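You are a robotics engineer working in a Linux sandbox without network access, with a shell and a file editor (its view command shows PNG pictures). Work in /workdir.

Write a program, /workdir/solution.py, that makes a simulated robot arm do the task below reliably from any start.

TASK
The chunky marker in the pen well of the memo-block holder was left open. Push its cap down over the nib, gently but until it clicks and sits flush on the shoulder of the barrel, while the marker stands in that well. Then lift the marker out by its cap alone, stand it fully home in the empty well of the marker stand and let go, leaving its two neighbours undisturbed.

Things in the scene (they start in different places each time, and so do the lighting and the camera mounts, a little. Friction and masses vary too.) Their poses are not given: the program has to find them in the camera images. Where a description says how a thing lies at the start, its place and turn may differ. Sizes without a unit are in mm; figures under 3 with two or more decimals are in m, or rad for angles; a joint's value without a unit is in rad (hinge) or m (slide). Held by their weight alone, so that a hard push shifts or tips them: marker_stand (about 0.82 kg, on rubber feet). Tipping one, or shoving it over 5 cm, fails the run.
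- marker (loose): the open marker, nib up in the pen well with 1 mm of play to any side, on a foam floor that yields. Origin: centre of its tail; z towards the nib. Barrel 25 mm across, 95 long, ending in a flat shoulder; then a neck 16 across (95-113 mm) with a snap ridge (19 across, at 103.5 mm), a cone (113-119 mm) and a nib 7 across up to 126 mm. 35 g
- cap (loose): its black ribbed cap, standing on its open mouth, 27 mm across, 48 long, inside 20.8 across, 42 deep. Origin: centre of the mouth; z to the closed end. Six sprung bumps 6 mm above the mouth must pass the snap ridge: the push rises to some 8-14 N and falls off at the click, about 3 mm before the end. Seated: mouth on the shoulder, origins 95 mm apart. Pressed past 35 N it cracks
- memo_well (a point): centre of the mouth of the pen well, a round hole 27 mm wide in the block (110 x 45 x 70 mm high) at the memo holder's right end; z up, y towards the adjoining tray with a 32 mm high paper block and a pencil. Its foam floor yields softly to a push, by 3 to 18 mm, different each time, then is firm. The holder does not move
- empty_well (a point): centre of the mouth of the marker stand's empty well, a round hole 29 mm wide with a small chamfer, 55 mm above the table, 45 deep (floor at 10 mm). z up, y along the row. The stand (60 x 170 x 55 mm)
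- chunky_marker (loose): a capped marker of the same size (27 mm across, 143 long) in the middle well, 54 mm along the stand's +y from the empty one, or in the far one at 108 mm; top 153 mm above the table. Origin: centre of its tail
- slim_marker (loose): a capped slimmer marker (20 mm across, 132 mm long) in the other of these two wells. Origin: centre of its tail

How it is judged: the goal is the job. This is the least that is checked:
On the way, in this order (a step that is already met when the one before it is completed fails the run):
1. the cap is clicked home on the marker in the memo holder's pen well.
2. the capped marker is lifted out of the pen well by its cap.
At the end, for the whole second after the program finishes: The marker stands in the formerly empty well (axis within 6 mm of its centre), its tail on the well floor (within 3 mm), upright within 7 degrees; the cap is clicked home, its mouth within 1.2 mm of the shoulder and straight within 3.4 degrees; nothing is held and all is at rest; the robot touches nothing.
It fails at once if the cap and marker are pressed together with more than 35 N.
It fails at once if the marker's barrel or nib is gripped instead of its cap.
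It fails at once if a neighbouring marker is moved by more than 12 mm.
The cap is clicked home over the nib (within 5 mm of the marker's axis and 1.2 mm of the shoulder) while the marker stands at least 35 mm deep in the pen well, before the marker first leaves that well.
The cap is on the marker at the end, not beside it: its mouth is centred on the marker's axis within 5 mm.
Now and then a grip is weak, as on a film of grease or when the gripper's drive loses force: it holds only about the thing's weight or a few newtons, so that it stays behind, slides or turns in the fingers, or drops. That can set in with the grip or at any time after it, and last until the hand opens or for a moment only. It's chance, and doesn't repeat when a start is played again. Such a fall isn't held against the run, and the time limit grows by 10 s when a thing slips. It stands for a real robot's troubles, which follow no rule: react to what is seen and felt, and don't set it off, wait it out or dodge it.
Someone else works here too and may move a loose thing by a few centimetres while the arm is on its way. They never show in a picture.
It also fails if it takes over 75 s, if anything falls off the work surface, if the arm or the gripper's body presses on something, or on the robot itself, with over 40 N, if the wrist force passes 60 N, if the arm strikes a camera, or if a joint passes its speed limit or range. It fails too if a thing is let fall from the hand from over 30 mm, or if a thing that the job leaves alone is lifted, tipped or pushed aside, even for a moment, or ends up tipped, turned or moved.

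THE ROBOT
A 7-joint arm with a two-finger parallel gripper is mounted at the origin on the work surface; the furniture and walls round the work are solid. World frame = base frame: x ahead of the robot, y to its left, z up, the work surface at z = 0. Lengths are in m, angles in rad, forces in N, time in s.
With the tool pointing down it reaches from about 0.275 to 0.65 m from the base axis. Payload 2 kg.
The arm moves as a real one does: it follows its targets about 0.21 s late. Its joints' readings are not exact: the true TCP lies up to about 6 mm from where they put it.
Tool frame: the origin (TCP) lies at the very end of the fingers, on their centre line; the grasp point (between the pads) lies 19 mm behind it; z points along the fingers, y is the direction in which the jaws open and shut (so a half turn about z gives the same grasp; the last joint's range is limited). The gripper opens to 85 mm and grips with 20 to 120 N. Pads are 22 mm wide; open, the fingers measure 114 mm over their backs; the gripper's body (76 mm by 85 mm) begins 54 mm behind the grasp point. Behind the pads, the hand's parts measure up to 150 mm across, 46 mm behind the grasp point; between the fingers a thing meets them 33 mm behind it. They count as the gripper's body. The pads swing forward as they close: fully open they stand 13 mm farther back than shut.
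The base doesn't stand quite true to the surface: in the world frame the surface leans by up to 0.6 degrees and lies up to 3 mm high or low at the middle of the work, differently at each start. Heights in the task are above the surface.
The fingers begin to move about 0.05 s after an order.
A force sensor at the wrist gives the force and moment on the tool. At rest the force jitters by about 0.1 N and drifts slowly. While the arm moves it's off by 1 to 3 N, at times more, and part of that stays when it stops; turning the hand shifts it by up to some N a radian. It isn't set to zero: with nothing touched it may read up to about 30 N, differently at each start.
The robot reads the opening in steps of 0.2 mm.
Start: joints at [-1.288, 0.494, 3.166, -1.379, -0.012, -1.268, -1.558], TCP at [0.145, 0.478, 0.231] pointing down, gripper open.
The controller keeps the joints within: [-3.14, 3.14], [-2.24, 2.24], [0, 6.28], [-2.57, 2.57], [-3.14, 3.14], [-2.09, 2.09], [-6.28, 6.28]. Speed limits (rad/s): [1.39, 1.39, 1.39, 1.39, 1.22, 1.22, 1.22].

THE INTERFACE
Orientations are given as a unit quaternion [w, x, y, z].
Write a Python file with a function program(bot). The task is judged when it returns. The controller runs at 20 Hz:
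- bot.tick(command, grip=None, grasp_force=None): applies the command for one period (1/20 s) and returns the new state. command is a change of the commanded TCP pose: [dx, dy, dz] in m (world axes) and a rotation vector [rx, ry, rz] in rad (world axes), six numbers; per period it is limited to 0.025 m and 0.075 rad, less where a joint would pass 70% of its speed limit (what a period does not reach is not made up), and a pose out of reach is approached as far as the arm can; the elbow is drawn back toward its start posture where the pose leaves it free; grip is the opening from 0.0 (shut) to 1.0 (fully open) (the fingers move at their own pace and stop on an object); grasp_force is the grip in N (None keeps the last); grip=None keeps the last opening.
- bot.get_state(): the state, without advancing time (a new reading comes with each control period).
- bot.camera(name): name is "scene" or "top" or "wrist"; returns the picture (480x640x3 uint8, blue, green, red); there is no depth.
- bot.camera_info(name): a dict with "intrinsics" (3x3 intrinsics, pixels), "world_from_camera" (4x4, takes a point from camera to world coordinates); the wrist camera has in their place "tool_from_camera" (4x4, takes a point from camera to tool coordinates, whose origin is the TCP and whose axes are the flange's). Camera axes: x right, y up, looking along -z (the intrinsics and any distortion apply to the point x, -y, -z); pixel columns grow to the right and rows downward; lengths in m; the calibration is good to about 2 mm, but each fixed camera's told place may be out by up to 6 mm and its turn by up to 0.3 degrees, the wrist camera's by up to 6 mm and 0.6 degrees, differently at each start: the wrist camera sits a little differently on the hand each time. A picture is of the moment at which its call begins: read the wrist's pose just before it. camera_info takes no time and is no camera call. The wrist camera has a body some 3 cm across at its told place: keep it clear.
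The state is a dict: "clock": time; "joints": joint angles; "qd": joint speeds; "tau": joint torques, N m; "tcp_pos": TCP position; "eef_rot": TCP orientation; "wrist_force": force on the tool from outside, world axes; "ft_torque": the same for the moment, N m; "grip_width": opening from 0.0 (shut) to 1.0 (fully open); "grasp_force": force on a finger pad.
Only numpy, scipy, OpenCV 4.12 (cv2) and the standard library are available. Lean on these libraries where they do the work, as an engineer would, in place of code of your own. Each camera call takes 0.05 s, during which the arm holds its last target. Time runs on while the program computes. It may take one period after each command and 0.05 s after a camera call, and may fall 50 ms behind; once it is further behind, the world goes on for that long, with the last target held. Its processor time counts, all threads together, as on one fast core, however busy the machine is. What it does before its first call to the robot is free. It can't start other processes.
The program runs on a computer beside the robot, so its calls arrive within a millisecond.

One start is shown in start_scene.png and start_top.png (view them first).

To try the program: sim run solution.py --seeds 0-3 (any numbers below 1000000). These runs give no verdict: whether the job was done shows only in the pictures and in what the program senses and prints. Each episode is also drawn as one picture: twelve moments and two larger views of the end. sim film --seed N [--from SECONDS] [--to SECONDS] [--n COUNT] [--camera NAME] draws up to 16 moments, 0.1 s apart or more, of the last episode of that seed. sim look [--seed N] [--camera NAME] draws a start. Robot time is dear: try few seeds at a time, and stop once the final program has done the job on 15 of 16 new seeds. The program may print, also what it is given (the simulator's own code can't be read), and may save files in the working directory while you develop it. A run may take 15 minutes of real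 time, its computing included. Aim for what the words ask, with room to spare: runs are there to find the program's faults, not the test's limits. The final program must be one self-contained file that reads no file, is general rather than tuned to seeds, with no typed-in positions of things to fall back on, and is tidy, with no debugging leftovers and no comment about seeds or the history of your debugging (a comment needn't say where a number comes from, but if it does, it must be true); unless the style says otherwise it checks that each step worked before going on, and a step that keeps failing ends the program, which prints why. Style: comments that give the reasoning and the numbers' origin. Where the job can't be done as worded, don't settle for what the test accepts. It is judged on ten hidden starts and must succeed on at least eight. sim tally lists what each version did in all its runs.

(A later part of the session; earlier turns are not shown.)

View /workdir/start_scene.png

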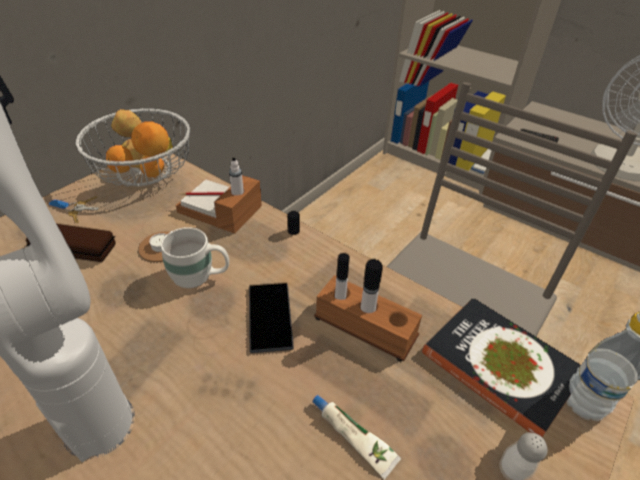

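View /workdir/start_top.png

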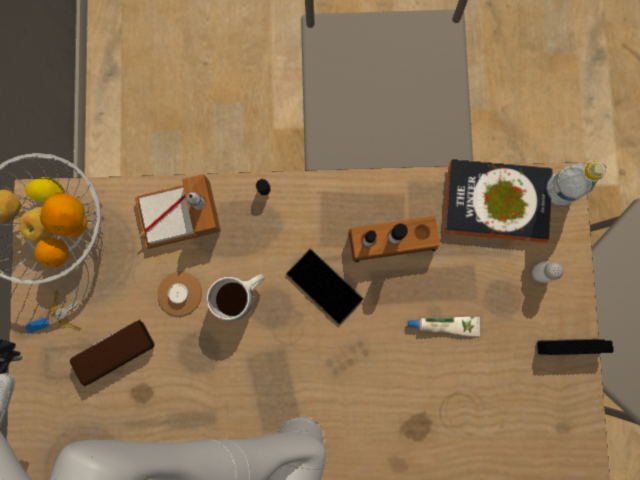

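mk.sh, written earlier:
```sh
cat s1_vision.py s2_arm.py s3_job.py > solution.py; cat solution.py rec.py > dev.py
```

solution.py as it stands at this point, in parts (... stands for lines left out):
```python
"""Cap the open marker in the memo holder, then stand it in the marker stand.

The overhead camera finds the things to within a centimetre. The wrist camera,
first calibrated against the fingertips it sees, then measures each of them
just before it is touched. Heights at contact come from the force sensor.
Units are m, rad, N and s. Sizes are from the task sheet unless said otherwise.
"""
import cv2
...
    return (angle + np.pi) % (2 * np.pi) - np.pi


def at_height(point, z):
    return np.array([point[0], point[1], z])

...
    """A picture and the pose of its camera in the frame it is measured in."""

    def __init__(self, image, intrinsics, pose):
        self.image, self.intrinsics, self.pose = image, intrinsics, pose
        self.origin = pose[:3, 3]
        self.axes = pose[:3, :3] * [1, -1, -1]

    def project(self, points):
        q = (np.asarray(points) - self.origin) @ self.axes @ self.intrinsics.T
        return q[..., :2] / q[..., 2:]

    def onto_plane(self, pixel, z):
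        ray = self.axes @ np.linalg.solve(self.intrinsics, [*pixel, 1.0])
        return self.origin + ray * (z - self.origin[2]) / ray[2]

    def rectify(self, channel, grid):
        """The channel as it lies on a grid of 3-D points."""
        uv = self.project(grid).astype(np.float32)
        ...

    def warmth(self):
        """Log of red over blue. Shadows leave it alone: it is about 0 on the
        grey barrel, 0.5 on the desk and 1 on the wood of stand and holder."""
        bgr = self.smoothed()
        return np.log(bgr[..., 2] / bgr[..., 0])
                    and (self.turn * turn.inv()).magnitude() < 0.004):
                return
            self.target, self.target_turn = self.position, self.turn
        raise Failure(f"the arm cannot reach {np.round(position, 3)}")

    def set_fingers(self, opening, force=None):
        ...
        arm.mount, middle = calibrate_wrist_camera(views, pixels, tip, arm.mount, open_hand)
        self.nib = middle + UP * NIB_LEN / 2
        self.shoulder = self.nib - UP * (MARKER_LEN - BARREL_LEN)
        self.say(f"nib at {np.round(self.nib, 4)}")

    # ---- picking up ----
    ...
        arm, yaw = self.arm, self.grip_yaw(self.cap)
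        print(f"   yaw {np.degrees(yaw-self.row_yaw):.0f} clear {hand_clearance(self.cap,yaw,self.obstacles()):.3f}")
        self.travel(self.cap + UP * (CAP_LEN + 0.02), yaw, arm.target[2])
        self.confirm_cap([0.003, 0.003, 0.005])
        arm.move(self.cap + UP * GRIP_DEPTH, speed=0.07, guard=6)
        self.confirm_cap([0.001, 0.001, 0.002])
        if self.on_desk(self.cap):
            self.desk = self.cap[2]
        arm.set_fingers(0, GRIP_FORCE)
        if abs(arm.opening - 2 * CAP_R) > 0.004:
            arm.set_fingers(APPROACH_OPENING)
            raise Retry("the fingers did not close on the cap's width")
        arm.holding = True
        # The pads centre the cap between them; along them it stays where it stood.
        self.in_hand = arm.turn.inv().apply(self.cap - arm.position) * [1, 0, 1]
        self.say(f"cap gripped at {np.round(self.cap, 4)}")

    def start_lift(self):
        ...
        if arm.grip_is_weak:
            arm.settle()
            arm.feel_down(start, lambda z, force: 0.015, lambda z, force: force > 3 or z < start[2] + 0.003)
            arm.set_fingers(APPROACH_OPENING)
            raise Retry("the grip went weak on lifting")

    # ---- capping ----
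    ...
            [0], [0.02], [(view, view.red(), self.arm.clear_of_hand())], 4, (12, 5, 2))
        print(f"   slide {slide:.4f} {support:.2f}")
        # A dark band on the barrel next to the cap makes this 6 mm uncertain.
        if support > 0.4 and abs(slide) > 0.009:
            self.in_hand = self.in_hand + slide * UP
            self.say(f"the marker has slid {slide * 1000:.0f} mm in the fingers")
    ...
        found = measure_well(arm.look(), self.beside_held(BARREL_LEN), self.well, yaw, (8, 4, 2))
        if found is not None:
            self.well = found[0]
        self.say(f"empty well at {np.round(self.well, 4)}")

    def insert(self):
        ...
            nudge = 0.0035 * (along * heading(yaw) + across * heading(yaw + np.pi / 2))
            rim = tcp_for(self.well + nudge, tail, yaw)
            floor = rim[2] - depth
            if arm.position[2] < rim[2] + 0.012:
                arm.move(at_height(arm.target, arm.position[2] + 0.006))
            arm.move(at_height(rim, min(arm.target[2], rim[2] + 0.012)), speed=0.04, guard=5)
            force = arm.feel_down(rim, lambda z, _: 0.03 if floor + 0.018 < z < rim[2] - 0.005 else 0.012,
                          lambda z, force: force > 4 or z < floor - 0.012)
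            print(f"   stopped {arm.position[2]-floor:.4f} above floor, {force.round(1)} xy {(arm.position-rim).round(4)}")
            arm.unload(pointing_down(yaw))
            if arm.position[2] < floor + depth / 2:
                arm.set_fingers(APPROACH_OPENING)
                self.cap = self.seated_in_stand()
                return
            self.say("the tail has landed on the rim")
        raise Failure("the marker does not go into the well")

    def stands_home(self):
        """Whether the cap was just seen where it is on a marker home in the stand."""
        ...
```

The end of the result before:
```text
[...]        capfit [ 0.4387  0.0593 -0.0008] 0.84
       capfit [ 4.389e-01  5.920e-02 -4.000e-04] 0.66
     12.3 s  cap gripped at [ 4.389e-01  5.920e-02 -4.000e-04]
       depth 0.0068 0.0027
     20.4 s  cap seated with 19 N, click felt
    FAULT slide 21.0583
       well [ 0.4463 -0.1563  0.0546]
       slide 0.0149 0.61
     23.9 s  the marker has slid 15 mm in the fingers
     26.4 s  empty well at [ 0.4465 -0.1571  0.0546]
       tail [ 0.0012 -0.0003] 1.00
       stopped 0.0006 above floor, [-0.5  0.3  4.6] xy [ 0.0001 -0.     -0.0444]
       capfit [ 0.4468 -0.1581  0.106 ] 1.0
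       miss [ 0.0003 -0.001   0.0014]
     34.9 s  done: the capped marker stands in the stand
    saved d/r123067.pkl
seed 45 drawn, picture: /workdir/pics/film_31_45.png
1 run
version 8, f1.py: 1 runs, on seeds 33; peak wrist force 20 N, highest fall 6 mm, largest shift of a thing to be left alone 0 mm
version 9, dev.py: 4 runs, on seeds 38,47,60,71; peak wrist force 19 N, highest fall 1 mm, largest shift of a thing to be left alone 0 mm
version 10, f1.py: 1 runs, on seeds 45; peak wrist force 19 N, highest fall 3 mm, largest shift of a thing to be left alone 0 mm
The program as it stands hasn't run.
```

```bash
cd /workdir; python3 - <<'E'
import re
s=open('s3_job.py').read()
s=s.replace('''        self.confirm_cap([0.003, 0.003, 0.005])
        arm.move(self.cap + UP * GRIP_DEPTH, speed=0.07, guard=6)
        self.confirm_cap([0.001, 0.001, 0.002])
''','''        self.confirm_cap([0.003, 0.003, 0.004])
        # The cap's height comes from its size in the picture, so the nearest
        # look is the best; if it disagrees, the hand is set right once more.
        for _ in range(2):
            arm.move(self.cap + UP * GRIP_DEPTH, speed=0.07, guard=6)
            self.confirm_cap([0.001, 0.001, 0.002])
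            if np.linalg.norm(self.cap + UP * GRIP_DEPTH - arm.position) < 0.004:
                break
''')
s=s.replace("support > 0.4 and abs(slide)","support > 0.3 and abs(slide)")
s=s.replace('''            force = arm.feel_down(rim, lambda z, _: 0.03 if floor + 0.018 < z < rim[2] - 0.005 else 0.012,
                          lambda z, force: force > 4 or z < floor - 0.012)
''','''            # Slowly where the rim or the floor may be met. A weak grip slides
            # before 4 N is reached, hence the limit on travel.
            arm.feel_down(rim, lambda z, force: 0.03 if floor + 0.018 < z < rim[2] - 0.005 else 0.012,
                          lambda z, force: force > 4 or z < floor - 0.012)
''')
s=s.replace('''                arm.set_fingers(APPROACH_OPENING)
                self.cap = self.seated_in_stand()
''','''                self.say(f"tail stopped {(arm.position[2] - floor) * 1000:+.0f} mm from the expected floor")
                arm.set_fingers(APPROACH_OPENING)
                self.cap = self.seated_in_stand()
''')
s=s.replace('''            if arm.position[2] < rim[2] + 0.012:
                arm.move(at_height(arm.target, arm.position[2] + 0.006))
''','').replace('''            self.say("the tail has landed on the rim")
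''','''            self.say("the tail has landed on the rim")
            arm.move(arm.position + 0.008 * UP)
''')
s=s.replace('self.say(f"nib at {np.round(self.nib, 4)}")','self.say(f"nib at {millimetres(self.nib)}")').replace("{np.round(self.cap, 4)}","{millimetres(self.cap)}").replace("{np.round(self.well, 4)}","{millimetres(self.well)}")
open('s3_job.py','w').write(s)
s=open('s1_vision.py').read()
s=s.replace('''def at_height(''','''def millimetres(point):
    return "({:.0f}, {:.0f}, {:.0f}) mm".format(*(1000 * point))


def at_height(''')
s=s.replace('''first calibrated against the fingertips it sees, then measures each of them
just before it is touched. Heights at contact come from the force sensor.
''','''first calibrated on the nib and the finger pads, then measures each of them
before it is touched. The press and the insertion are ended by force. A cap or
marker that slips is gripped again if it is still upright; one that has fallen
over ends the program.

''')
s=s.replace('''    def onto_plane(self, pixel, z):
        ray = self.axes @ np.linalg.solve(self.intrinsics, [*pixel, 1.0])
        return self.origin + ray * (z - self.origin[2]) / ray[2]

''','')
s=s.replace('''0.5 on the desk and 1 on the wood of stand and holder."""''','''0.4 on the desk and 0.8 on the wood of stand and holder."""''')
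s=s.replace("self.image, self.intrinsics, self.pose = image, intrinsics, pose\n        self.origin = pose[:3, 3]\n        self.axes = pose[:3, :3] * [1, -1, -1]","self.image, self.intrinsics, self.pose = image, intrinsics, pose\n        self.origin = pose[:3, 3]\n        self.axes = pose[:3, :3] * [1, -1, -1]      # the intrinsics apply to x, -y, -z")
open('s1_vision.py','w').write(s)
s=open('s2_arm.py').read()
s=s.replace("{np.round(position, 3)}","{millimetres(position)}")
open('s2_arm.py','w').write(s)
for f in('s1_vision.py','s3_job.py'):
    s=open(f).read(); s=re.sub(r'^ +print\(f?"(   |calib).*\n','',s,flags=re.M); open(f,'w').write(s)
E
sh mk.sh; python3 -m pyflakes solution.py; awk 'length>110{print FILENAME": "FNR}' solution.py; cat solution.py | sed -n 1,420p
```

```bash
cd /workdir; sed -n '421,$p' solution.py
```

```text
solution.py: 999
"""Cap the open marker in the memo holder, then stand it in the marker stand.

The overhead camera finds the things to within a centimetre. The wrist camera,
first calibrated on the nib and the finger pads, then measures each of them
before it is touched. The press and the insertion are ended by force. A cap or
marker that slips is gripped again if it is still upright; one that has fallen
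over ends the program.

Units are m, rad, N and s. Sizes are from the task sheet unless said otherwise.
"""
import cv2
import numpy as np
from scipy import ndimage
from scipy.optimize import least_squares
from scipy.spatial.transform import Rotation

cv2.setNumThreads(1)

# The things.
CAP_R, CAP_LEN = 0.0135, 0.048
BARREL_R, BARREL_LEN = 0.0125, 0.095
NIB_R, NIB_LEN, MARKER_LEN = 0.0035, 0.007, 0.126
BLOCK_LEN, BLOCK_WIDTH, BLOCK_TOP = 0.110, 0.045, 0.070
PAPER_SIDE = 0.095              # measured in the overhead picture
NIB_HEIGHT = 0.158              # about, in the pen well; triangulated on every run
STAND_WIDTH, STAND_LEN, STAND_TOP = 0.060, 0.170, 0.055
WELL_R, WELL_PITCH, WELL_FLOOR = 0.0145, 0.054, 0.010
CHAMFER = 0.0015                # measured in a wrist picture
NEIGHBOUR_TOP = 0.153

# The hand.
FULL_OPENING, PAD_WIDTH = 0.085, 0.022
PAD_SETBACK = 0.013             # open fingertips stand this far behind the TCP
# Fingers, linkage, body, camera and its housing as boxes: centre along tool x,
# half sizes in tool x and y, and height of the underside above the TCP. The
# housing's size is judged from pictures.
HAND_BOXES = [(0, 0.014, 0.048, 0), (0, 0.02, 0.075, 0.045), (0, 0.038, 0.043, 0.07),
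              (-0.05, 0.02, 0.02, 0.135), (-0.055, 0.02, 0.047, 0.15)]
HAND_BLACK = 85                 # the hand's red level stays under this, even in glare

# The fingertips stop this far above the cap's mouth. The pads then hold 26 mm
# of the cap and stay off the barrel even if it slides 20 mm up between them.
GRIP_DEPTH = 0.022
APPROACH_OPENING = 0.060        # 16 mm of room on either side of the cap
GRIP_FORCE = 55                 # carries the press at a friction of only 0.2
PRESS_FORCE = 19                # clear of both the click (14 at most) and the crack (35)
FOAM_TRAVEL = 0.018
RIDGE_STANDOFF = 0.004          # mouth above shoulder when the bumps meet the ridge

UP = np.array([0.0, 0.0, 1.0])


class Failure(Exception):
    """A step that cannot be completed; the message says why."""


def heading(yaw):
    return np.array([np.cos(yaw), np.sin(yaw), 0.0])


def bearing(vector):
    return np.arctan2(vector[1], vector[0])


def wrap(angle):
    return (angle + np.pi) % (2 * np.pi) - np.pi


def millimetres(point):
    return "({:.0f}, {:.0f}, {:.0f}) mm".format(*(1000 * point))


def at_height(point, z):
    return np.array([point[0], point[1], z])


# --------------------------------------------------------------------------
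# Pictures
# --------------------------------------------------------------------------

class View:
    """A picture and the pose of its camera in the frame it is measured in."""

    def __init__(self, image, intrinsics, pose):
        self.image, self.intrinsics, self.pose = image, intrinsics, pose
        self.origin = pose[:3, 3]
        self.axes = pose[:3, :3] * [1, -1, -1]      # the intrinsics apply to x, -y, -z

    def project(self, points):
        q = (np.asarray(points) - self.origin) @ self.axes @ self.intrinsics.T
        return q[..., :2] / q[..., 2:]

    def rectify(self, channel, grid):
        """The channel as it lies on a grid of 3-D points."""
        uv = self.project(grid).astype(np.float32)
        return cv2.remap(channel, uv[..., 0], uv[..., 1], cv2.INTER_LINEAR,
                         borderMode=cv2.BORDER_REPLICATE)

    def smoothed(self):
        # The offset keeps the noise of black pixels out of the logarithms.
        return cv2.GaussianBlur(self.image.astype(np.float32), (0, 0), 0.7) + 6

    def brightness(self):
        """Log of red: wood and desk are bright in it, black plastic is not."""
        return np.log(self.smoothed()[..., 2])

    def red(self):
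        """For placing edges: a logarithm would pull them to their dark side."""
        return self.smoothed()[..., 2]

    def warmth(self):
        """Log of red over blue. Shadows leave it alone: it is about 0 on the
        grey barrel, 0.4 on the desk and 0.8 on the wood of stand and holder."""
        bgr = self.smoothed()
        return np.log(bgr[..., 2] / bgr[..., 0])


def sample(channel, pixels):
    return ndimage.map_coordinates(channel, [pixels[..., 1], pixels[..., 0]],
                                   order=1, mode="nearest")


def plane_grid(centre, half_x, half_y, step):
    """Points on the level plane through centre; rows follow x, columns y."""
    x, y = np.meshgrid(np.arange(-half_x, half_x + step / 2, step),
                       np.arange(-half_y, half_y + step / 2, step), indexing="ij")
    return np.asarray(centre) + np.stack([x, y, np.zeros_like(x)], axis=-1)


def disc(diameter):
    size = int(diameter) | 1
    return cv2.getStructuringElement(cv2.MORPH_ELLIPSE, (size, size))


def cylinder(start, end, radius, end_radius=None):
    """The points of the two rims of a cylinder, or of a taper."""
    axis = (end - start) / np.linalg.norm(end - start)
    a = np.cross(axis, [1, 0, 0] if abs(axis[2]) > 0.7 else UP)
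    a /= np.linalg.norm(a)
    t = np.linspace(0, 2 * np.pi, 32, endpoint=False)[:, None]
    rim = np.cos(t) * a + np.sin(t) * np.cross(axis, a)
    return np.vstack([start + radius * rim, end + (end_radius or radius) * rim])


def rising_edges(channel, pixels, normals, reach):
    """Where the channel rises fastest along each normal, and how fast per pixel."""
    steps = np.arange(-reach - 1, reach + 1.01, 0.5)
    profiles = sample(channel, pixels[:, None] + steps[:, None] * normals[:, None])
    slope = np.gradient(profiles, 0.5, axis=1)
    best = slope[:, 2:-2].argmax(axis=1) + 2
    window = best[:, None] + np.arange(-2, 3)
    peak = np.take_along_axis(slope, window, axis=1)
    weight = peak - peak.min(axis=1, keepdims=True) + 1e-9
    offset = (weight * steps[window]).sum(axis=1) / weight.sum(axis=1)
    return pixels + offset[:, None] * normals, peak[:, 2]


def line_distance(a, b, pixels):
    """Signed distance of each pixel from the line through a and b."""
    d, r = b - a, pixels - a
    return (d[..., 0] * r[..., 1] - d[..., 1] * r[..., 0]) / np.linalg.norm(d, axis=-1)


def outline_samples(corners, count=90):
    """Evenly spaced pixels on the convex hull of corners, with their outward
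    normals and the indices of the two corners each lies between."""
    first = cv2.convexHull(corners.astype(np.float32), returnPoints=False).ravel()
    second = np.roll(first, -1)
    sides = corners[second] - corners[first]
    lengths = np.linalg.norm(sides, axis=1)
    ends = np.cumsum(lengths)
    along = (np.arange(count) + 0.5) * ends[-1] / count
    k = np.searchsorted(ends, along)
    tangents = sides[k] / lengths[k, None]
    pixels = corners[second[k]] - tangents * (ends[k] - along)[:, None]
    return pixels, tangents[:, ::-1] * [1, -1], first[k], second[k]


def fit_outline(shape, guess, spread, evidence, min_slope, reaches=(8, 4, 2)):
    """Fit a convex body to its outline in one or more pictures.

    shape(parameters) gives the body's corner points. spread is the standard
    deviation of the guess. evidence holds (view, channel, usable) triples: the
    channel rises from the body to its background, and usable(pixels) masks out
    what is hidden. Returns the parameters and the share of the outline in the
    last picture that has an edge within a pixel of the fit.
    """
    guess, spread = np.asarray(guess, float), np.asarray(spread, float)
    scaled, support = np.zeros(len(guess)), 0.0
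    for reach in reaches:
        found = []
        for view, channel, usable in evidence:
            corners = view.project(shape(guess + scaled * spread))
            pixels, normals, first, second = outline_samples(corners)
            edges, slope = rising_edges(channel, pixels, normals, reach)
            visible = usable(pixels)
            keep = visible & (slope > min_slope)
            if keep.sum() < 8:
                return guess, 0.0
            found.append((view, first[keep], second[keep], edges[keep]))

        def misses(x):
            points = shape(guess + x * spread)
            return [line_distance(v.project(points[i]), v.project(points[j]), e)
                    for v, i, j, e in found]

        def residuals(x):
            # A Cauchy loss for the edges only; the guess keeps its full weight.
            miss, scale = np.concatenate(misses(x)), reach / 4
            return np.r_[np.sign(miss) * scale * np.sqrt(np.log1p((miss / scale) ** 2)), 0.7 * x]

        scaled = least_squares(residuals, scaled, max_nfev=12).x
        support = np.sum(np.abs(misses(scaled)[-1]) < 1.0) / visible.sum()
    return guess + scaled * spread, support


def calibrate_wrist_camera(views, pixels, point, told, open_hand):
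    """The wrist camera's true pose on the hand, and the place of a point it saw.

    The told place may be 6 mm out, three times the play in the empty well.
    views, posed with the told mount, show one point at these pixels. A turn of
    the wrist between them reveals the camera's offset from the tool axis. Its
    place along that axis shows in the gap between the open pads, which are
    black in the channel open_hand.
    """
    intrinsics = views[0].intrinsics
    tools = [view.pose @ np.linalg.inv(told) for view in views]
    pads = []
    for side in (-1, 1):
        ends = np.array([[x, side * FULL_OPENING / 2, -PAD_SETBACK]
                         for x in (-PAD_WIDTH / 2, PAD_WIDTH / 2)])
        rows = View(None, intrinsics, told).project(np.linspace(*ends, 40))
        inward = np.tile([side, 0.0], (40, 1))
        edges, slope = rising_edges(open_hand, rows, inward, 24)
        good = (slope > 20) & (sample(open_hand, edges - 4 * inward) < HAND_BLACK)
        if good.sum() >= 6:     # the hand's own body can hide a pad
            pads.append((ends, np.median(edges[good], axis=0)))

    # Standard deviations: about half the stated bounds, and a loose guess of the point.
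    spread = np.array([0.0035] * 3 + [0.005] * 3 + [0.02] * 3)

    def unpack(x):
        shift, tilt, offset = np.split(x * spread, 3)
        mount = told.copy()
        mount[:3, 3] += shift
        mount[:3, :3] = Rotation.from_rotvec(tilt).as_matrix() @ told[:3, :3]
        return mount, point + offset

    def misses(x):
        mount, place = unpack(x)
        seen = [View(None, intrinsics, tool @ mount).project(place) - pixel
                for tool, pixel in zip(tools, pixels)]
        gap = [line_distance(*View(None, intrinsics, mount).project(ends), edge)
               for ends, edge in pads]
        return np.r_[np.ravel(seen), gap]

    x = least_squares(lambda x: np.r_[misses(x) / 0.5, x], np.zeros(9)).x
    if np.abs(misses(x)).max() > 3:
        raise Failure("the wrist camera's pictures of the nib do not agree")
    return unpack(x)


# --------------------------------------------------------------------------
# The overhead survey
# --------------------------------------------------------------------------

class Survey:
    """Rough places of the things, from one overhead picture."""

    STEP = 0.0025

    def __init__(self, view):
        self.view = view
        # The grid spans the arm's reach in front of its base.
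        self.grid = plane_grid([0.42, 0.0, STAND_TOP], 0.26, 0.48, self.STEP)
        self.warmth, self.brightness = view.warmth(), view.brightness()
        # The desk fills most of the grid, so the medians are the desk's values.
        self.warmth -= np.median(view.rectify(self.warmth, self.grid))
        self.brightness -= np.median(view.rectify(self.brightness, self.grid))
        # Memberships from 0 to 1. Very dark pixels have no reliable colour.
        tint = view.rectify(self.warmth * (self.brightness > -1.2), self.grid) / 0.3
        self.wood, self.pale = np.clip(tint, 0, 1), np.clip(-tint, 0, 1)

    def match(self, parts, radius, yaws, count):
        """The best few (score, place, yaw) of a pattern of several parts.

        parts(u, v), with v along the yaw, lists (membership, region) pairs. The
        score is the product of their means, so that every part has to fit.
        """
        offsets = plane_grid(np.zeros(3), radius, radius, self.STEP)
        scores = [np.prod([cv2.filter2D(membership, -1, np.float32(region / region.sum()),
                                        borderType=cv2.BORDER_CONSTANT)
                           for membership, region in parts(offsets @ heading(yaw - np.pi / 2),
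                                                           offsets @ heading(yaw))], axis=0)
                  for yaw in yaws]
        best, which = np.max(scores, axis=0), np.argmax(scores, axis=0)
        return [(best[i], self.grid[i], yaws[which[i]]) for i in peaks(best, 21, count)]

    def holder(self):
        """Mouth of the pen well, and the direction of the paper tray."""
        def parts(u, v):
            block = (np.abs(u) < BLOCK_LEN / 2) & (np.abs(v) < BLOCK_WIDTH / 2)
            paper = ((np.abs(u) < PAPER_SIDE / 2)
                     & (np.abs(v - (BLOCK_WIDTH + PAPER_SIDE) / 2) < PAPER_SIDE / 2))
            around = (np.abs(u) < BLOCK_LEN / 2 + 0.015) & (v > -0.04) & (v < 0.02)
            return [(self.wood, block & (np.hypot(u, v) > 0.02)), (self.pale, paper),
                    (1 - self.wood, around & ~block)]

        score, place, yaw = self.match(parts, 0.13, np.radians(np.arange(0, 360, 9)), 1)[0]
        if score < 0.25:
            raise Failure("the memo holder is not in the overhead picture")
        return at_height(place, BLOCK_TOP), yaw

    def stand(self):
        """Mouth of the empty well, and the direction of the row from there."""
        # Closing fills the patches of the top that the markers hide.
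        solid = cv2.morphologyEx(self.wood, cv2.MORPH_CLOSE, disc(0.03 / self.STEP))

        def parts(u, v):
            top = (np.abs(u) < STAND_WIDTH / 2) & (np.abs(v) < STAND_LEN / 2)
            around = (np.abs(u) < STAND_WIDTH / 2 + 0.02) & (np.abs(v) < STAND_LEN / 2 + 0.02)
            return [(solid, top), (1 - self.wood - self.pale, around & ~top)]

        for score, centre, axis in self.match(parts, 0.12, np.radians(np.arange(0, 180, 5)), 5):
            for yaw in (axis, axis + np.pi):
                # Black caps must show above two wells and not above the third.
                wells = centre + np.outer([-WELL_PITCH, 0, WELL_PITCH], heading(yaw))
                black = [self.blackness(at_height(w, NEIGHBOUR_TOP - 0.015)) for w in wells]
                if score > 0.35 and black[0] < 0.7 and min(black[1:]) > max(black[0] + 0.3, 0.6):
                    return wells[0], wrap(yaw)
        raise Failure("no marker stand with an empty end well is in the overhead picture")

    def blackness(self, point):
        pixels = self.view.project(plane_grid(point, 0.009, 0.009, 0.003))
        return np.percentile(-sample(self.brightness + self.warmth, pixels), 80)

    def caps(self):
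        """Places of black spots of the cap's size on bare desk, best first."""
        grid = self.grid + UP * (0.7 * CAP_LEN - STAND_TOP)
        brightness = self.view.rectify(self.brightness, grid)
        warmth = self.view.rectify(self.warmth, grid)
        desk = ((np.abs(warmth) < 0.15) & (brightness > -1.0)).astype(np.float32)
        distance = np.linalg.norm(plane_grid(np.zeros(3), 0.03, 0.03, self.STEP), axis=-1)
        ring = ((distance > 0.022) & (distance < 0.03)).astype(np.float32)
        on_desk = cv2.filter2D(desk, -1, ring / ring.sum())
        score = dark_spots(brightness + np.minimum(warmth, 0), 2 * CAP_R / self.STEP)
        reach = np.linalg.norm(grid[..., :2], axis=-1)
        score = np.pad(score[10:-10, 10:-10], 10)   # a thing cut by the border has no size
        score *= on_desk ** 2 * (reach > 0.275) * (reach < 0.65)
        return [grid[i] for i in peaks(score, 15, 3) if score[i] > 0.15]

    def clutter(self):
        """Points of the grey and white things, such as a mug, taken as 90 mm tall."""
        pale = np.float32((self.brightness > -0.5) & (self.warmth < -0.35))
        labels, _ = ndimage.label(ndimage.binary_opening(self.view.rectify(pale, self.grid) > 0.5))
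        areas = np.bincount(labels.ravel()) * self.STEP ** 2
        # Larger patches are furniture beyond the desk's edge.
        small = (labels > 0) & (areas[labels] < 0.015)
        return self.grid[::2, ::2][small[::2, ::2]] + UP * (0.09 - STAND_TOP)


def peaks(score, spacing, count):
    """Indices of the highest local maxima."""
    rows, cols = np.nonzero(score == ndimage.maximum_filter(score, spacing))
    return [(rows[k], cols[k]) for k in np.argsort(-score[rows, cols])[:count]]


def dark_spots(channel, diameter):
    """How far each pixel lies in the middle of a dark spot that many pixels wide.

    The black-hat drops larger dark areas and the opening drops thinner ones.
    """
    spots = cv2.morphologyEx(channel, cv2.MORPH_BLACKHAT, disc(1.6 * diameter))
    spots = cv2.morphologyEx(spots, cv2.MORPH_OPEN, disc(0.65 * diameter))
    return cv2.GaussianBlur(spots, (0, 0), 0.25 * diameter)


# --------------------------------------------------------------------------
# Close measurements with the wrist camera
# --------------------------------------------------------------------------

def excluding(usable, view, *bodies):
    """The pixel test usable, less the pixels that these convex bodies cover."""
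    covered = np.zeros((480, 640), np.float32)
    for body in bodies:
        cv2.fillConvexPoly(covered, cv2.convexHull(np.int32(view.project(body).round())), 1)
    return lambda pixels: usable(pixels) & (sample(covered, pixels) < 0.5)


def spots_near(view, usable, centre, radius, diameter):
    """Black spots of a diameter within a radius of centre, the clearest first."""
    grid = plane_grid(centre, radius + diameter, radius + diameter, diameter / 14)
    score = dark_spots(view.rectify(view.brightness(), grid), 14)
    score *= usable(view.project(grid)) * (np.linalg.norm(grid - centre, axis=-1) < radius)
    return [grid[i] for i in peaks(score, 9, 2) if score[i] > 0.2]


def nib_shape(tip):
    """The nib's outline is that of a taper from about 6 to 4 mm across."""
    return cylinder(tip - UP * NIB_LEN, tip, NIB_R - 0.0004, NIB_R - 0.0014)


def find_nib(view, usable, guess):
    """The nib's tip at the guessed height, within 25 mm of the guess."""
    for spot in spots_near(view, usable, guess, 0.025, 2 * NIB_R):
        tip, support = fit_outline(nib_shape, spot, [0.003, 0.003, 1e-5],
                                   [(view, view.red(), usable)], 4, (4, 3))
        if support > 0.6:
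            return tip
    raise Failure("there is no open marker to be seen in the pen well")


def cap_shape(mouth):
    """Between its ribs the cap is thinner than 27 mm: the fingers read 26."""
    return cylinder(mouth, mouth + UP * CAP_LEN, CAP_R - 0.0004)


def box_corners(centre, yaw, length, width, heights):
    return np.array([at_height(centre + a * length * heading(yaw)
                               + b * width * heading(yaw + np.pi / 2), z)
```

```text
                     for a in (-0.5, 0.5) for b in (-0.5, 0.5) for z in heights])


def stand_shape(parameters):
    well, yaw = parameters[:3], parameters[3]
    return box_corners(well + WELL_PITCH * heading(yaw), yaw, STAND_LEN, STAND_WIDTH,
                       (well[2], well[2] - STAND_TOP))


def fit_cap(view, usable, mouth, spread, min_support):
    """The mouth of an upright cap within a few millimetres of a guess, or None."""
    found, support = fit_outline(cap_shape, mouth, spread, [(view, view.red(), usable)], 4, (10, 5, 2.5))
    return found if support > min_support and abs(found[2] - mouth[2]) < 0.02 else None


def find_cap_near(view, usable, mouth, radius):
    """The mouth of an upright cap within a radius of a guess, or None."""
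    for spot in spots_near(view, usable, mouth + 0.7 * CAP_LEN * UP, radius, 2 * CAP_R):
        found = fit_cap(view, usable, at_height(spot, mouth[2]), [0.005, 0.005, 0.003], 0.6)
        if found is not None:
            return found
    return None


def woodness(view, well):
    """1 on the stand's wood and 0 on everything else, given roughly where it is."""
    warmth = view.warmth()
    wood = np.percentile(view.rectify(warmth, plane_grid(well, 0.025, 0.025, 0.002)), 70)
    # The desk has half the wood's warmth, and red things such as a book have far more.
    too_warm = cv2.dilate(np.uint8(warmth > 1.3 * wood), disc(5))
    return np.clip((warmth / wood - 0.55) / 0.4, 0, 1) * (1 - too_warm)


def measure_well(view, usable, well, yaw, reaches):
    """The empty well's mouth and the row's direction, or None.

    In shadow the well itself all but vanishes, so the stand's outline is fitted
    first, by colour. That is up to a pixel off beside a shadow, so the plain
    edges of the top face and the rim have the last word. The camera must be
    above the top face: a side face in view would add a rival edge.
    """
    fit, support = fit_outline(stand_shape, [*well, yaw], [0.01, 0.01, 1e-5, 0.1],
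                               [(view, -woodness(view, well), usable)], 0.08, reaches)
    if support < 0.5:
        return None
    well, yaw = fit[:3], fit[3]
    along, across = heading(yaw), heading(yaw + np.pi / 2)
    end = well + (WELL_PITCH - STAND_LEN / 2) * along
    line = np.linspace(-0.025, 0.025, 30)[:, None]
    radial = np.array([heading(a) for a in np.linspace(0, 2 * np.pi, 48, endpoint=False)])
    edges = [(end + line * across, np.tile(along, (30, 1))),
             (well + line * along + across * STAND_WIDTH / 2, np.tile(across, (30, 1))),
             (well + line * along - across * STAND_WIDTH / 2, np.tile(across, (30, 1))),
             (well + (WELL_R + CHAMFER) * radial, radial),
             (well + WELL_R * radial - CHAMFER * UP, radial)]
    points, normals = (np.vstack(part) for part in zip(*edges))
    seen = usable(view.project(points))
    shifts = plane_grid(np.zeros(3), 0.002, 0.002, 0.00025).reshape(-1, 1, 3)
    colours = cv2.split(view.smoothed())
    sides = [view.project(points[seen] + shifts + s * 0.0005 * normals[seen]) for s in (-1, 1)]
    contrast = sum(np.abs(sample(c, sides[0]) - sample(c, sides[1])) for c in colours)
    # The root keeps a few strong shadow edges from outvoting many faint true ones.
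    return well + shifts[np.sqrt(contrast).sum(axis=1).argmax(), 0], yaw


def hand_clearance(mouth, yaw, obstacles):
    """Least distance to the obstacle points of the hand coming down on a cap."""
    offsets = obstacles - (mouth + GRIP_DEPTH * UP)
    x, y, z = offsets @ heading(yaw), offsets @ heading(yaw + np.pi / 2), offsets[:, 2]
    return min(np.linalg.norm(np.maximum([np.abs(x - middle) - half_x, np.abs(y) - half_y,
                                          bottom - z], 0), axis=0).min()
               for middle, half_x, half_y, bottom in HAND_BOXES)


# --------------------------------------------------------------------------
# The arm
# --------------------------------------------------------------------------

PERIOD = 0.05


class Dropped(Exception):
    """The fingers have closed on nothing: what they held is gone."""


class Blocked(Exception):
    """A move through what should be free space has met something."""


def pointing_down(yaw):
    """Tool pointing down with its x axis along the yaw; the camera is on the -x side."""
    return Rotation.from_euler("z", yaw) * Rotation.from_euler("x", np.pi)


class Arm:
    """Moves the TCP and keeps track of the pose last commanded."""

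    def __init__(self, bot):
        self.bot = bot
        self.state = bot.get_state()
        self.target, self.target_turn = self.position, self.turn
        self.holding = False
        info = bot.camera_info("wrist")
        self.intrinsics, self.mount = info["intrinsics"], info["tool_from_camera"]
        self.hand_pixels = np.zeros((480, 640), np.float32)

    @property
    def position(self):
        return np.array(self.state["tcp_pos"])

    @property
    def turn(self):
        return Rotation.from_quat(self.state["eef_rot"], scalar_first=True)

    @property
    def yaw(self):
        return bearing(self.target_turn.apply([1, 0, 0]))

    @property
    def force(self):
        return np.array(self.state["wrist_force"])

    @property
    def opening(self):
        return self.state["grip_width"] * FULL_OPENING

    @property
    def grip_is_weak(self):
        return self.state["grasp_force"] < GRIP_FORCE / 3

    def step(self, shift=np.zeros(3), turn=np.zeros(3), **grip):
        self.state = self.bot.tick(np.r_[shift, turn], **grip)
        self.target = self.target + shift
        self.target_turn = Rotation.from_rotvec(turn) * self.target_turn
        if self.holding and self.opening < 1.5 * CAP_R:
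            self.holding = False
            raise Dropped

    def glide(self, position, turn=None, speed=0.25, guard=12.0):
        """Run the target smoothly along a line, without waiting for the arm."""
        shift = position - self.target
        spin = np.zeros(3) if turn is None else (turn * self.target_turn.inv()).as_rotvec()
        # The controller cuts a step that asks over 0.85 rad/s of a wrist joint
        # or 0.97 of the base. The last joint also has to undo the base's swing.
        swing = wrap(bearing(position) - bearing(self.target))
        cruise = max(np.linalg.norm(shift) / speed, abs(swing) / 0.7,
                     np.linalg.norm(spin - swing * UP) / 0.7)
        ramp = np.hanning(9 if cruise > 0.15 else 5)
        shares = np.convolve(np.ones(int(cruise / PERIOD) + 1), ramp[1:-1])
        before = self.force
        for share in shares / shares.sum():
            self.step(shift * share, spin * share)
            if np.linalg.norm(self.force - before) > guard:
                self.back_off(shift)
                raise Blocked

    def back_off(self, direction):
        """Take back the target's lead over the arm, and 5 mm more."""
        retreat = self.position - self.target - 0.005 * direction / np.linalg.norm(direction)
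        for _ in range(3):
            self.step(retreat / 3)
        self.settle()

    def settle(self):
        """Wait until the arm, which lags its target, has all but stopped."""
        for count in range(30):
            position, turn = self.position, self.turn
            self.step()
            if (count >= 2 and np.linalg.norm(self.position - position) < 0.00012
                    and (self.turn * turn.inv()).magnitude() < 0.0008):
                return

    def move(self, position, turn=None, **limits):
        """Go to a pose and stop there, making up for any step the controller cut."""
        turn = self.target_turn if turn is None else turn
        for _ in range(3):
            self.glide(position, turn, **limits)
            self.settle()
            if (np.linalg.norm(self.position - position) < 0.0007
                    and (self.turn * turn.inv()).magnitude() < 0.004):
                return
            self.target, self.target_turn = self.position, self.turn
        raise Failure(f"the arm cannot reach {millimetres(position)}")

    def set_fingers(self, opening, force=None):
        """Order an opening and wait until the fingers stand still."""
        self.holding = False
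        self.step(grip=opening / FULL_OPENING, grasp_force=force)
        widths = []
        while len(widths) < 40 and (len(widths) < 4 or np.ptp(widths[-3:]) > 0.0003):
            self.step()
            widths.append(self.opening)

    def resting_force(self):
        """The sensor's present offset, averaged over 0.2 s."""
        readings = []
        for _ in range(4):
            self.step()
            readings.append(self.force)
        return np.mean(readings, axis=0)

    def feel_down(self, line, speed_at, stop):
        """Push down the vertical through line until stop(height, force) is true.

        speed_at(height, force) gives the speed; force is the upward push on the
        tool. The arm gives about 1 mm to 3 N and drifts outward as it does, so
        the measured pose is steered back to the line. The line itself yields
        to sideways forces, which lets a cone or a chamfer centre the part.
        """
        zero, turn, give = self.resting_force(), self.target_turn, np.zeros(3)
        for _ in range(400):
            force, height = self.force - zero, self.position[2]
            if stop(height, force[2]):
                return force
            sideways = at_height(force, 0)
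            size = np.linalg.norm(sideways)
            # The first newton may be the sensor's own error on the move.
            give += sideways / max(size, 1e-6) * np.clip(size - 1.0, 0, 2) * 0.00015
            give = np.clip(give, -0.002, 0.002)
            steer = 0.15 * at_height(line + give - self.position, 0)
            self.step(steer - UP * speed_at(height, force[2]) * PERIOD,
                      0.1 * (turn * self.turn.inv()).as_rotvec())
        raise Failure("a push neither met its force nor ran out of travel")

    def unload(self, turn):
        """Take the load off by bringing the target back to where the arm is."""
        self.glide(self.position, turn, speed=0.03, guard=np.inf)
        self.settle()

    def look(self):
        """A wrist picture as a view in the world frame."""
        self.state = self.bot.get_state()
        tool = np.eye(4)
        tool[:3, :3], tool[:3, 3] = self.turn.as_matrix(), self.position
        return View(self.bot.camera("wrist"), self.intrinsics, tool @ self.mount)

    def look_at_hand(self):
        """A wrist picture as a view in the tool frame."""
        return View(self.bot.camera("wrist"), self.intrinsics, self.mount)

    def learn_hand_outline(self, images):
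        """Mark the pixels that the open hand hides, and return their red channel.

        How much it hides depends on how the camera sits. The brightest value of
        each pixel over several pictures leaves only the hand black.
        """
        red = np.max([View(image, self.intrinsics, self.mount).red() for image in images], axis=0)
        labels, _ = ndimage.label(red < HAND_BLACK)
        hand = np.isin(labels, labels[-1][labels[-1] > 0])
        self.hand_pixels = np.float32(cv2.dilate(np.uint8(hand), disc(9)))
        return red

    def clear_of_hand(self):
        """A test for the pixels of the wrist picture that the hand does not hide."""
        # The fingers have moved since the outline was learnt.
        gap, edge = self.opening / 2 - 0.002, -PAD_WIDTH / 2 - 0.002
        right, left = View(None, self.intrinsics, self.mount).project([[edge, -gap, 0], [edge, gap, 0]])

        def usable(pixels):
            u, v = pixels[..., 0], pixels[..., 1]
            past_fingers = (v < left[1]) | ((u > left[0]) & (u < right[0]))
            return (u > 3) & (u < 636) & (v > 3) & past_fingers & (sample(self.hand_pixels, pixels) < 0.5)

        return usable

    def under_camera(self, point, yaw, z):
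        """The TCP position at height z that puts the camera straight above a point."""
        return at_height(point - pointing_down(yaw).apply(self.mount[:3, 3]), z)

    def fixed_view(self, name):
        info = self.bot.camera_info(name)
        return View(self.bot.camera(name), info["intrinsics"], info["world_from_camera"])


# --------------------------------------------------------------------------
# The job
# --------------------------------------------------------------------------

LOOK_HEIGHT = 0.195     # empty fingers pass 3 cm over the tallest marker
CARRY_HEIGHT = 0.31     # so does the tail of a held marker


class Retry(Exception):
    """A step did not work, but the job can go on from where things now are."""


def tcp_for(place, part, yaw):
    """The TCP position that puts a point of the tool frame at a place."""
    return place - pointing_down(yaw).apply(part)


class Job:
    def __init__(self, bot):
        self.arm = Arm(bot)
        self.first_picture = self.arm.look().image
        survey = Survey(self.arm.fixed_view("top"))
        self.pen_well, self.tray_yaw = survey.holder()
        self.well, self.row_yaw = survey.stand()
        self.clutter = survey.clutter()
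        caps = survey.caps()
        if not caps:
            raise Failure("the cap is not in the overhead picture")
        self.cap = at_height(caps[0], 0)    # where its mouth was last known to rest
        self.lookalikes = [at_height(cap, 0) for cap in caps[1:2]]
        self.nib = self.shoulder = None
        self.desk = 0.0                     # the desk's height as the joints read it
        self.in_hand = None                 # the held cap's mouth in the tool frame
        self.capped = self.clicked = False

    def say(self, text):
        print(f"{self.arm.state['clock']:5.1f} s  {text}")

    def run(self):
        self.measure_nib()
        # Each pass starts from what is seen and held, so the same loop serves
        # the first try, any recovery and the final check.
        for _ in range(7):
            try:
                if not self.arm.holding:
                    self.cap = self.find_cap()
                    if self.stands_home():
                        self.say("done: the capped marker stands in the stand")
                        return
                    self.grip_cap()
                if not self.capped:
                    self.press_cap()
                self.carry_to_stand()
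                self.insert()
            except Dropped:
                self.say("the cap has slipped out of the fingers")
                self.arm.settle()
            except Blocked:
                self.say("the arm met something on its way")
            except Retry as reason:
                self.say(reason)
        raise Failure("the steps above keep failing")

    def travel(self, position, yaw, height):
        """Rise to a safe height if below it, cross over, and come down."""
        arm = self.arm
        if arm.target[2] < height - 0.001:
            arm.glide(at_height(arm.target, height), speed=0.2)
        if position[2] < height - 0.001:
< truncated lines 344-357 >
...arm.yaw + bearing(tip) - bearing(arm.position)
        first = self.row_yaw + np.copysign(np.radians(75), wrap(swung - self.row_yaw))
        views, pixels = [], []
        for yaw, aside in ((first, 0.05), (first, 0.0), (self.row_yaw, 0.0)):
            spot = tip + aside * heading(yaw + np.pi / 2)
            arm.move(arm.under_camera(spot, yaw, LOOK_HEIGHT), pointing_down(yaw))
            view = arm.look()
            tip = find_nib(view, arm.clear_of_hand(), tip)
            views.append(view)
            pixels.append(view.project(tip - UP * NIB_LEN / 2))
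        open_hand = arm.learn_hand_outline([self.first_picture] + [view.image for view in views])
        arm.mount, middle = calibrate_wrist_camera(views, pixels, tip, arm.mount, open_hand)
        self.nib = middle + UP * NIB_LEN / 2
        self.shoulder = self.nib - UP * (MARKER_LEN - BARREL_LEN)
        self.say(f"nib at {millimetres(self.nib)}")

    # ---- picking up ----

    def on_desk(self, mouth):
        return mouth[2] < self.desk + 0.03

    def neighbours(self, radius):
        """The caps of the two markers in the stand, as cylinders."""
        tops = [at_height(self.well + k * WELL_PITCH * heading(self.row_yaw), self.desk + NEIGHBOUR_TOP)
                for k in (1, 2)]
        return [cylinder(top - (CAP_LEN + 0.02) * UP, top, radius) for top in tops]

    def obstacles(self):
        """Points on the tops of everything the hand has to miss."""
        points = [self.clutter, *self.neighbours(CAP_R),
                  cylinder(self.shoulder, self.nib, BARREL_R, NIB_R)]
        stand = self.well + WELL_PITCH * heading(self.row_yaw)
        for centre, yaw, length, width in ((self.pen_well, self.tray_yaw, BLOCK_WIDTH, BLOCK_LEN),
                                           (stand, self.row_yaw, STAND_LEN, STAND_WIDTH)):
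            face = plane_grid(np.zeros(3), length / 2, width / 2, 0.005).reshape(-1, 3)
            points.append(centre + Rotation.from_euler("z", yaw).apply(face))
        return np.vstack(points)

    def grip_yaw(self, mouth):
        """The hand's turn for a grip: 15 mm of room first, little turning second."""
        if not self.on_desk(mouth):
            return self.row_yaw     # on the marker, the cap is above everything near
        obstacles = self.obstacles()

        def merit(yaw):
            turning = abs(wrap(yaw - self.arm.yaw)) + abs(wrap(yaw - self.row_yaw))
            return min(hand_clearance(mouth, yaw, obstacles), 0.015) - 0.0015 * turning

        return max(self.row_yaw + np.radians(np.arange(-170, 171, 10)), key=merit)

    def look_for_cap(self, guess, radius):
        """Look straight down on a place; the mouth of an upright cap there, or None."""
        arm, yaw = self.arm, self.grip_yaw(guess)
        height = max(LOOK_HEIGHT, guess[2] + CAP_LEN + 0.03)
        self.travel(arm.under_camera(guess, yaw, height), yaw, height)
        view = arm.look()
        usable = excluding(arm.clear_of_hand(), view, *self.neighbours(CAP_R + 0.005))
        return find_cap_near(view, usable, guess, radius)

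    def find_cap(self):
        """The cap's mouth: where it last stood, or under the place where it was lost."""
        hand = self.arm.position
        self.arm.step(grip=APPROACH_OPENING / FULL_OPENING)
        # A cap on the desk may have been moved by some centimetres.
        places = [(self.cap, 0.07 if self.on_desk(self.cap) else 0.015)]
        goal = self.seated_in_stand() if self.capped else self.shoulder + RIDGE_STANDOFF * UP
        if np.linalg.norm((goal - hand)[:2]) < 0.03:
            places.insert(0, (goal, 0.015))
        if self.in_hand is None:
            places += [(place, 0.07) for place in self.lookalikes]
        elif not self.capped:
            places.append((at_height(hand, self.desk), 0.10))
        for place, radius in places:
            mouth = self.look_for_cap(place, radius)
            if mouth is not None:
                return mouth
        raise Failure("the cap is not standing upright anywhere it could have come to rest")

    def confirm_cap(self, spread):
        """Refine the cap's place from close by; part of it may be behind the hand."""
        mouth = fit_cap(self.arm.look(), self.arm.clear_of_hand(), self.cap, spread, 0.4)
        if mouth is None or np.linalg.norm((mouth - self.cap)[:2]) > 0.006:
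            raise Retry("the cap is no longer where it was seen")
        self.cap = mouth

    def grip_cap(self):
        """Grip the cap from above, looking again at each stage in case it was moved."""
        arm, yaw = self.arm, self.grip_yaw(self.cap)
        self.travel(self.cap + UP * (CAP_LEN + 0.02), yaw, arm.target[2])
        self.confirm_cap([0.003, 0.003, 0.004])
        # The cap's height comes from its size in the picture, so the nearest
        # look is the best; if it disagrees, the hand is set right once more.
        for _ in range(2):
            arm.move(self.cap + UP * GRIP_DEPTH, speed=0.07, guard=6)
            self.confirm_cap([0.001, 0.001, 0.002])
            if np.linalg.norm(self.cap + UP * GRIP_DEPTH - arm.position) < 0.004:
                break
        if self.on_desk(self.cap):
            self.desk = self.cap[2]
        arm.set_fingers(0, GRIP_FORCE)
        if abs(arm.opening - 2 * CAP_R) > 0.004:
            arm.set_fingers(APPROACH_OPENING)
            raise Retry("the fingers did not close on the cap's width")
        arm.holding = True
        # The pads centre the cap between them; along them it stays where it stood.
        self.in_hand = arm.turn.inv().apply(self.cap - arm.position) * [1, 0, 1]
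        self.say(f"cap gripped at {millimetres(self.cap)}")

    def start_lift(self):
        """Begin to lift; if the pads lose their force, set the thing down again."""
        arm, start = self.arm, self.arm.position
        arm.glide(start + 0.012 * UP, speed=0.06)
        if arm.grip_is_weak:
            arm.settle()
            arm.feel_down(start, lambda z, force: 0.015, lambda z, force: force > 3 or z < start[2] + 0.003)
            arm.set_fingers(APPROACH_OPENING)
            raise Retry("the grip went weak on lifting")

    # ---- capping ----

    def press_cap(self):
        """Lower the cap over the nib and press until it has clicked and is seated."""
        arm, yaw = self.arm, self.row_yaw
        seat = tcp_for(self.shoulder, self.in_hand, yaw)
        above = tcp_for(self.nib + 0.012 * UP, self.in_hand, yaw)
        if arm.position[2] < self.desk + CAP_LEN:
            self.start_lift()
            self.travel(above, yaw, above[2] + 0.02)
        elif np.linalg.norm((arm.position - seat)[:2]) > 0.01:
            self.travel(above, yaw, CARRY_HEIGHT)
        self.cap = self.shoulder + RIDGE_STANDOFF * UP
        # Above this the cap slides on freely; the heights are good to about 5 mm.
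        near_ridge = seat[2] + RIDGE_STANDOFF + 0.01
        forces, unloaded_at = [], near_ridge

        def speed_at(height, force):
            if height > near_ridge and force < 2:
                return 0.025
            # Slowing with the force keeps the arm's lag from carrying it past.
            return np.clip((PRESS_FORCE + 3 - force) * 0.0007, 0, 0.01)

        def stop(height, force):
            nonlocal unloaded_at
            forces.append(force)
            if height > near_ridge:
                return force > 5        # the cap sticks out farther than it did
            # The foam yields under about 1 N, and from its end to the full force
            # is some 8 mm (both measured). Any more travel is the cap sliding,
            # and is stopped before the pads reach the barrel.
            if force < 3:
                unloaded_at = height
                sliding = height < seat[2] + RIDGE_STANDOFF - FOAM_TRAVEL - 0.005
            else:
                sliding = height < unloaded_at - 0.013
            return force > PRESS_FORCE or sliding or arm.grip_is_weak

        force = arm.feel_down(seat, speed_at, stop)[2]
        arm.unload(pointing_down(yaw))
        # The click is a fall in force from a peak of 8 N or more, less the sensor's error.
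        peak = np.maximum.accumulate(forces)
        self.clicked |= bool(np.any((peak > 6) & (peak - forces > 3)))
        if force < PRESS_FORCE:
            # The cap is round the marker's tip and stays there while it is gripped anew.
            arm.set_fingers(APPROACH_OPENING)
            raise Retry("the cap has slid in the fingers instead of seating")
        self.cap, self.capped = self.shoulder, True
        self.say(f"cap seated with {force:.0f} N, click {'felt' if self.clicked else 'not felt'}")

    # ---- standing the marker ----

    def seated_in_stand(self):
        """Where the cap's mouth is when the marker stands home in the stand."""
        return at_height(self.well, self.desk + WELL_FLOOR + BARREL_LEN)

    def beside_held(self, length):
        """A test for the pixels hidden neither by the hand nor by what it holds,
        which reaches this far beyond the cap's mouth."""
        arm = self.arm
        held = cylinder(self.in_hand - UP * CAP_LEN, self.in_hand + UP * length, CAP_R + 0.002)
        return excluding(arm.clear_of_hand(), View(None, arm.intrinsics, arm.mount), held)

    def allow_for_sliding(self):
        """Update how far the cap sticks out of the fingers, if that has plainly changed."""
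        view = self.arm.look_at_hand()
        (slide,), support = fit_outline(
            lambda s: cylinder(self.in_hand - 0.03 * UP, self.in_hand + s * UP, CAP_R),
            [0], [0.02], [(view, view.red(), self.arm.clear_of_hand())], 4, (12, 5, 2))
        # A dark band on the barrel next to the cap makes this 6 mm uncertain.
        if support > 0.3 and abs(slide) > 0.009:
            self.in_hand = self.in_hand + slide * UP
            self.say(f"the marker has slid {slide * 1000:.0f} mm in the fingers")

    def measure_tail(self):
        """The held marker's tail in the tool frame, seen against the stand, or None."""
        view = self.arm.look_at_hand()
        depth = self.in_hand[2] + BARREL_LEN
        pads = self.in_hand * [1, 1, 0]

        def shape(tail):
            # If it has turned in the fingers, it has done so about the pads.
            tail = np.array([*tail, depth])
            return cylinder(pads + (tail - pads) * self.in_hand[2] / depth, tail, BARREL_R)

        tail, support = fit_outline(shape, self.in_hand[:2], [0.008, 0.003],
                                    [(view, view.warmth(), self.beside_held(0))], 0.06, (12, 5, 2))
        return np.array([*tail, depth]) if support > 0.5 else None

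    def find_stand(self):
        """Find the empty well from high above, even if it is 4 cm from where it was."""
        view, usable = self.arm.look(), self.beside_held(BARREL_LEN)
        offsets = plane_grid(np.zeros(3), 0.025, 0.025, 0.025).reshape(-1, 3)
        for offset in sorted(offsets, key=np.linalg.norm):
            found = measure_well(view, usable, self.well + offset, self.row_yaw, (16, 8, 4, 2))
            if found is not None:
                self.well, self.row_yaw = found
                return
        raise Failure("the stand is not where the overhead camera saw it")

    def carry_to_stand(self):
        """Lift the marker out, take it to the stand and measure the empty well."""
        arm = self.arm
        self.well = at_height(self.well, self.desk + STAND_TOP)
        if arm.position[2] < self.shoulder[2] + CAP_LEN and np.linalg.norm((arm.position - self.nib)[:2]) < 0.01:
            self.start_lift()
        self.travel(arm.under_camera(self.well, self.row_yaw, CARRY_HEIGHT), self.row_yaw, CARRY_HEIGHT)
        self.find_stand()
        self.allow_for_sliding()
        # The close look has the well about as far from the camera as the tail
        # is, so that an error in the camera's tilt drops out between them. The
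        # camera is just inside the stand's corner, on the side that leaves the
        # marker farther from its neighbour: 13 mm clear at the least.
        yaw = self.row_yaw
        side = heading(yaw + np.pi / 2) * np.copysign(1, arm.mount[1, 3])
        corner = self.well - 0.027 * heading(yaw) + 0.029 * side
        beside = arm.under_camera(corner, yaw, self.well[2] + 0.03 + BARREL_LEN + self.in_hand[2])
        arm.move(at_height(beside, CARRY_HEIGHT), pointing_down(yaw))
        arm.move(beside, speed=0.12, guard=6)
        found = measure_well(arm.look(), self.beside_held(BARREL_LEN), self.well, yaw, (8, 4, 2))
        if found is not None:
            self.well = found[0]
        self.say(f"empty well at {millimetres(self.well)}")

    def insert(self):
        """Lower the marker until its tail bears on the floor of the well, and let go."""
        arm, yaw = self.arm, self.row_yaw
        expected = self.in_hand + UP * BARREL_LEN
        arm.move(tcp_for(self.well + 0.03 * UP, expected, yaw), speed=0.1, guard=6)
        tail = self.measure_tail()
        if tail is None and not self.clicked:
            self.capped = False
            raise Retry("the marker did not come along with the cap")
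        tail = expected if tail is None else tail
        depth = STAND_TOP - WELL_FLOOR
        # Play and chamfer catch 3.5 mm of error. If the tail still lands on the
        # rim, try that far off to each side.
        for along, across in ((0, 0), (1, 0), (-1, 0), (0, 1), (0, -1)):
            nudge = 0.0035 * (along * heading(yaw) + across * heading(yaw + np.pi / 2))
            rim = tcp_for(self.well + nudge, tail, yaw)
            floor = rim[2] - depth
            arm.move(at_height(rim, min(arm.target[2], rim[2] + 0.012)), speed=0.04, guard=5)
            # Slowly where the rim or the floor may be met. A weak grip slides
            # before 4 N is reached, hence the limit on travel.
            arm.feel_down(rim, lambda z, force: 0.03 if floor + 0.018 < z < rim[2] - 0.005 else 0.012,
                          lambda z, force: force > 4 or z < floor - 0.012)
            arm.unload(pointing_down(yaw))
            if arm.position[2] < floor + depth / 2:
                self.say(f"tail stopped {(arm.position[2] - floor) * 1000:+.0f} mm from the expected floor")
                arm.set_fingers(APPROACH_OPENING)
                self.cap = self.seated_in_stand()
                return
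            self.say("the tail has landed on the rim")
            arm.move(arm.position + 0.008 * UP)
        raise Failure("the marker does not go into the well")

    def stands_home(self):
        """Whether the cap was just seen where it is on a marker home in the stand."""
        miss = self.cap - self.seated_in_stand()
        # The play in the well lets the cap lean out by up to 10 mm.
        return self.capped and np.linalg.norm(miss[:2]) < 0.012 and abs(miss[2]) < 0.015


def program(bot):
    try:
        Job(bot).run()
    except Failure as reason:
        print(f"Stopped: {reason}")
    except Blocked:
        print("Stopped: the arm met something on its way to the holder")
```

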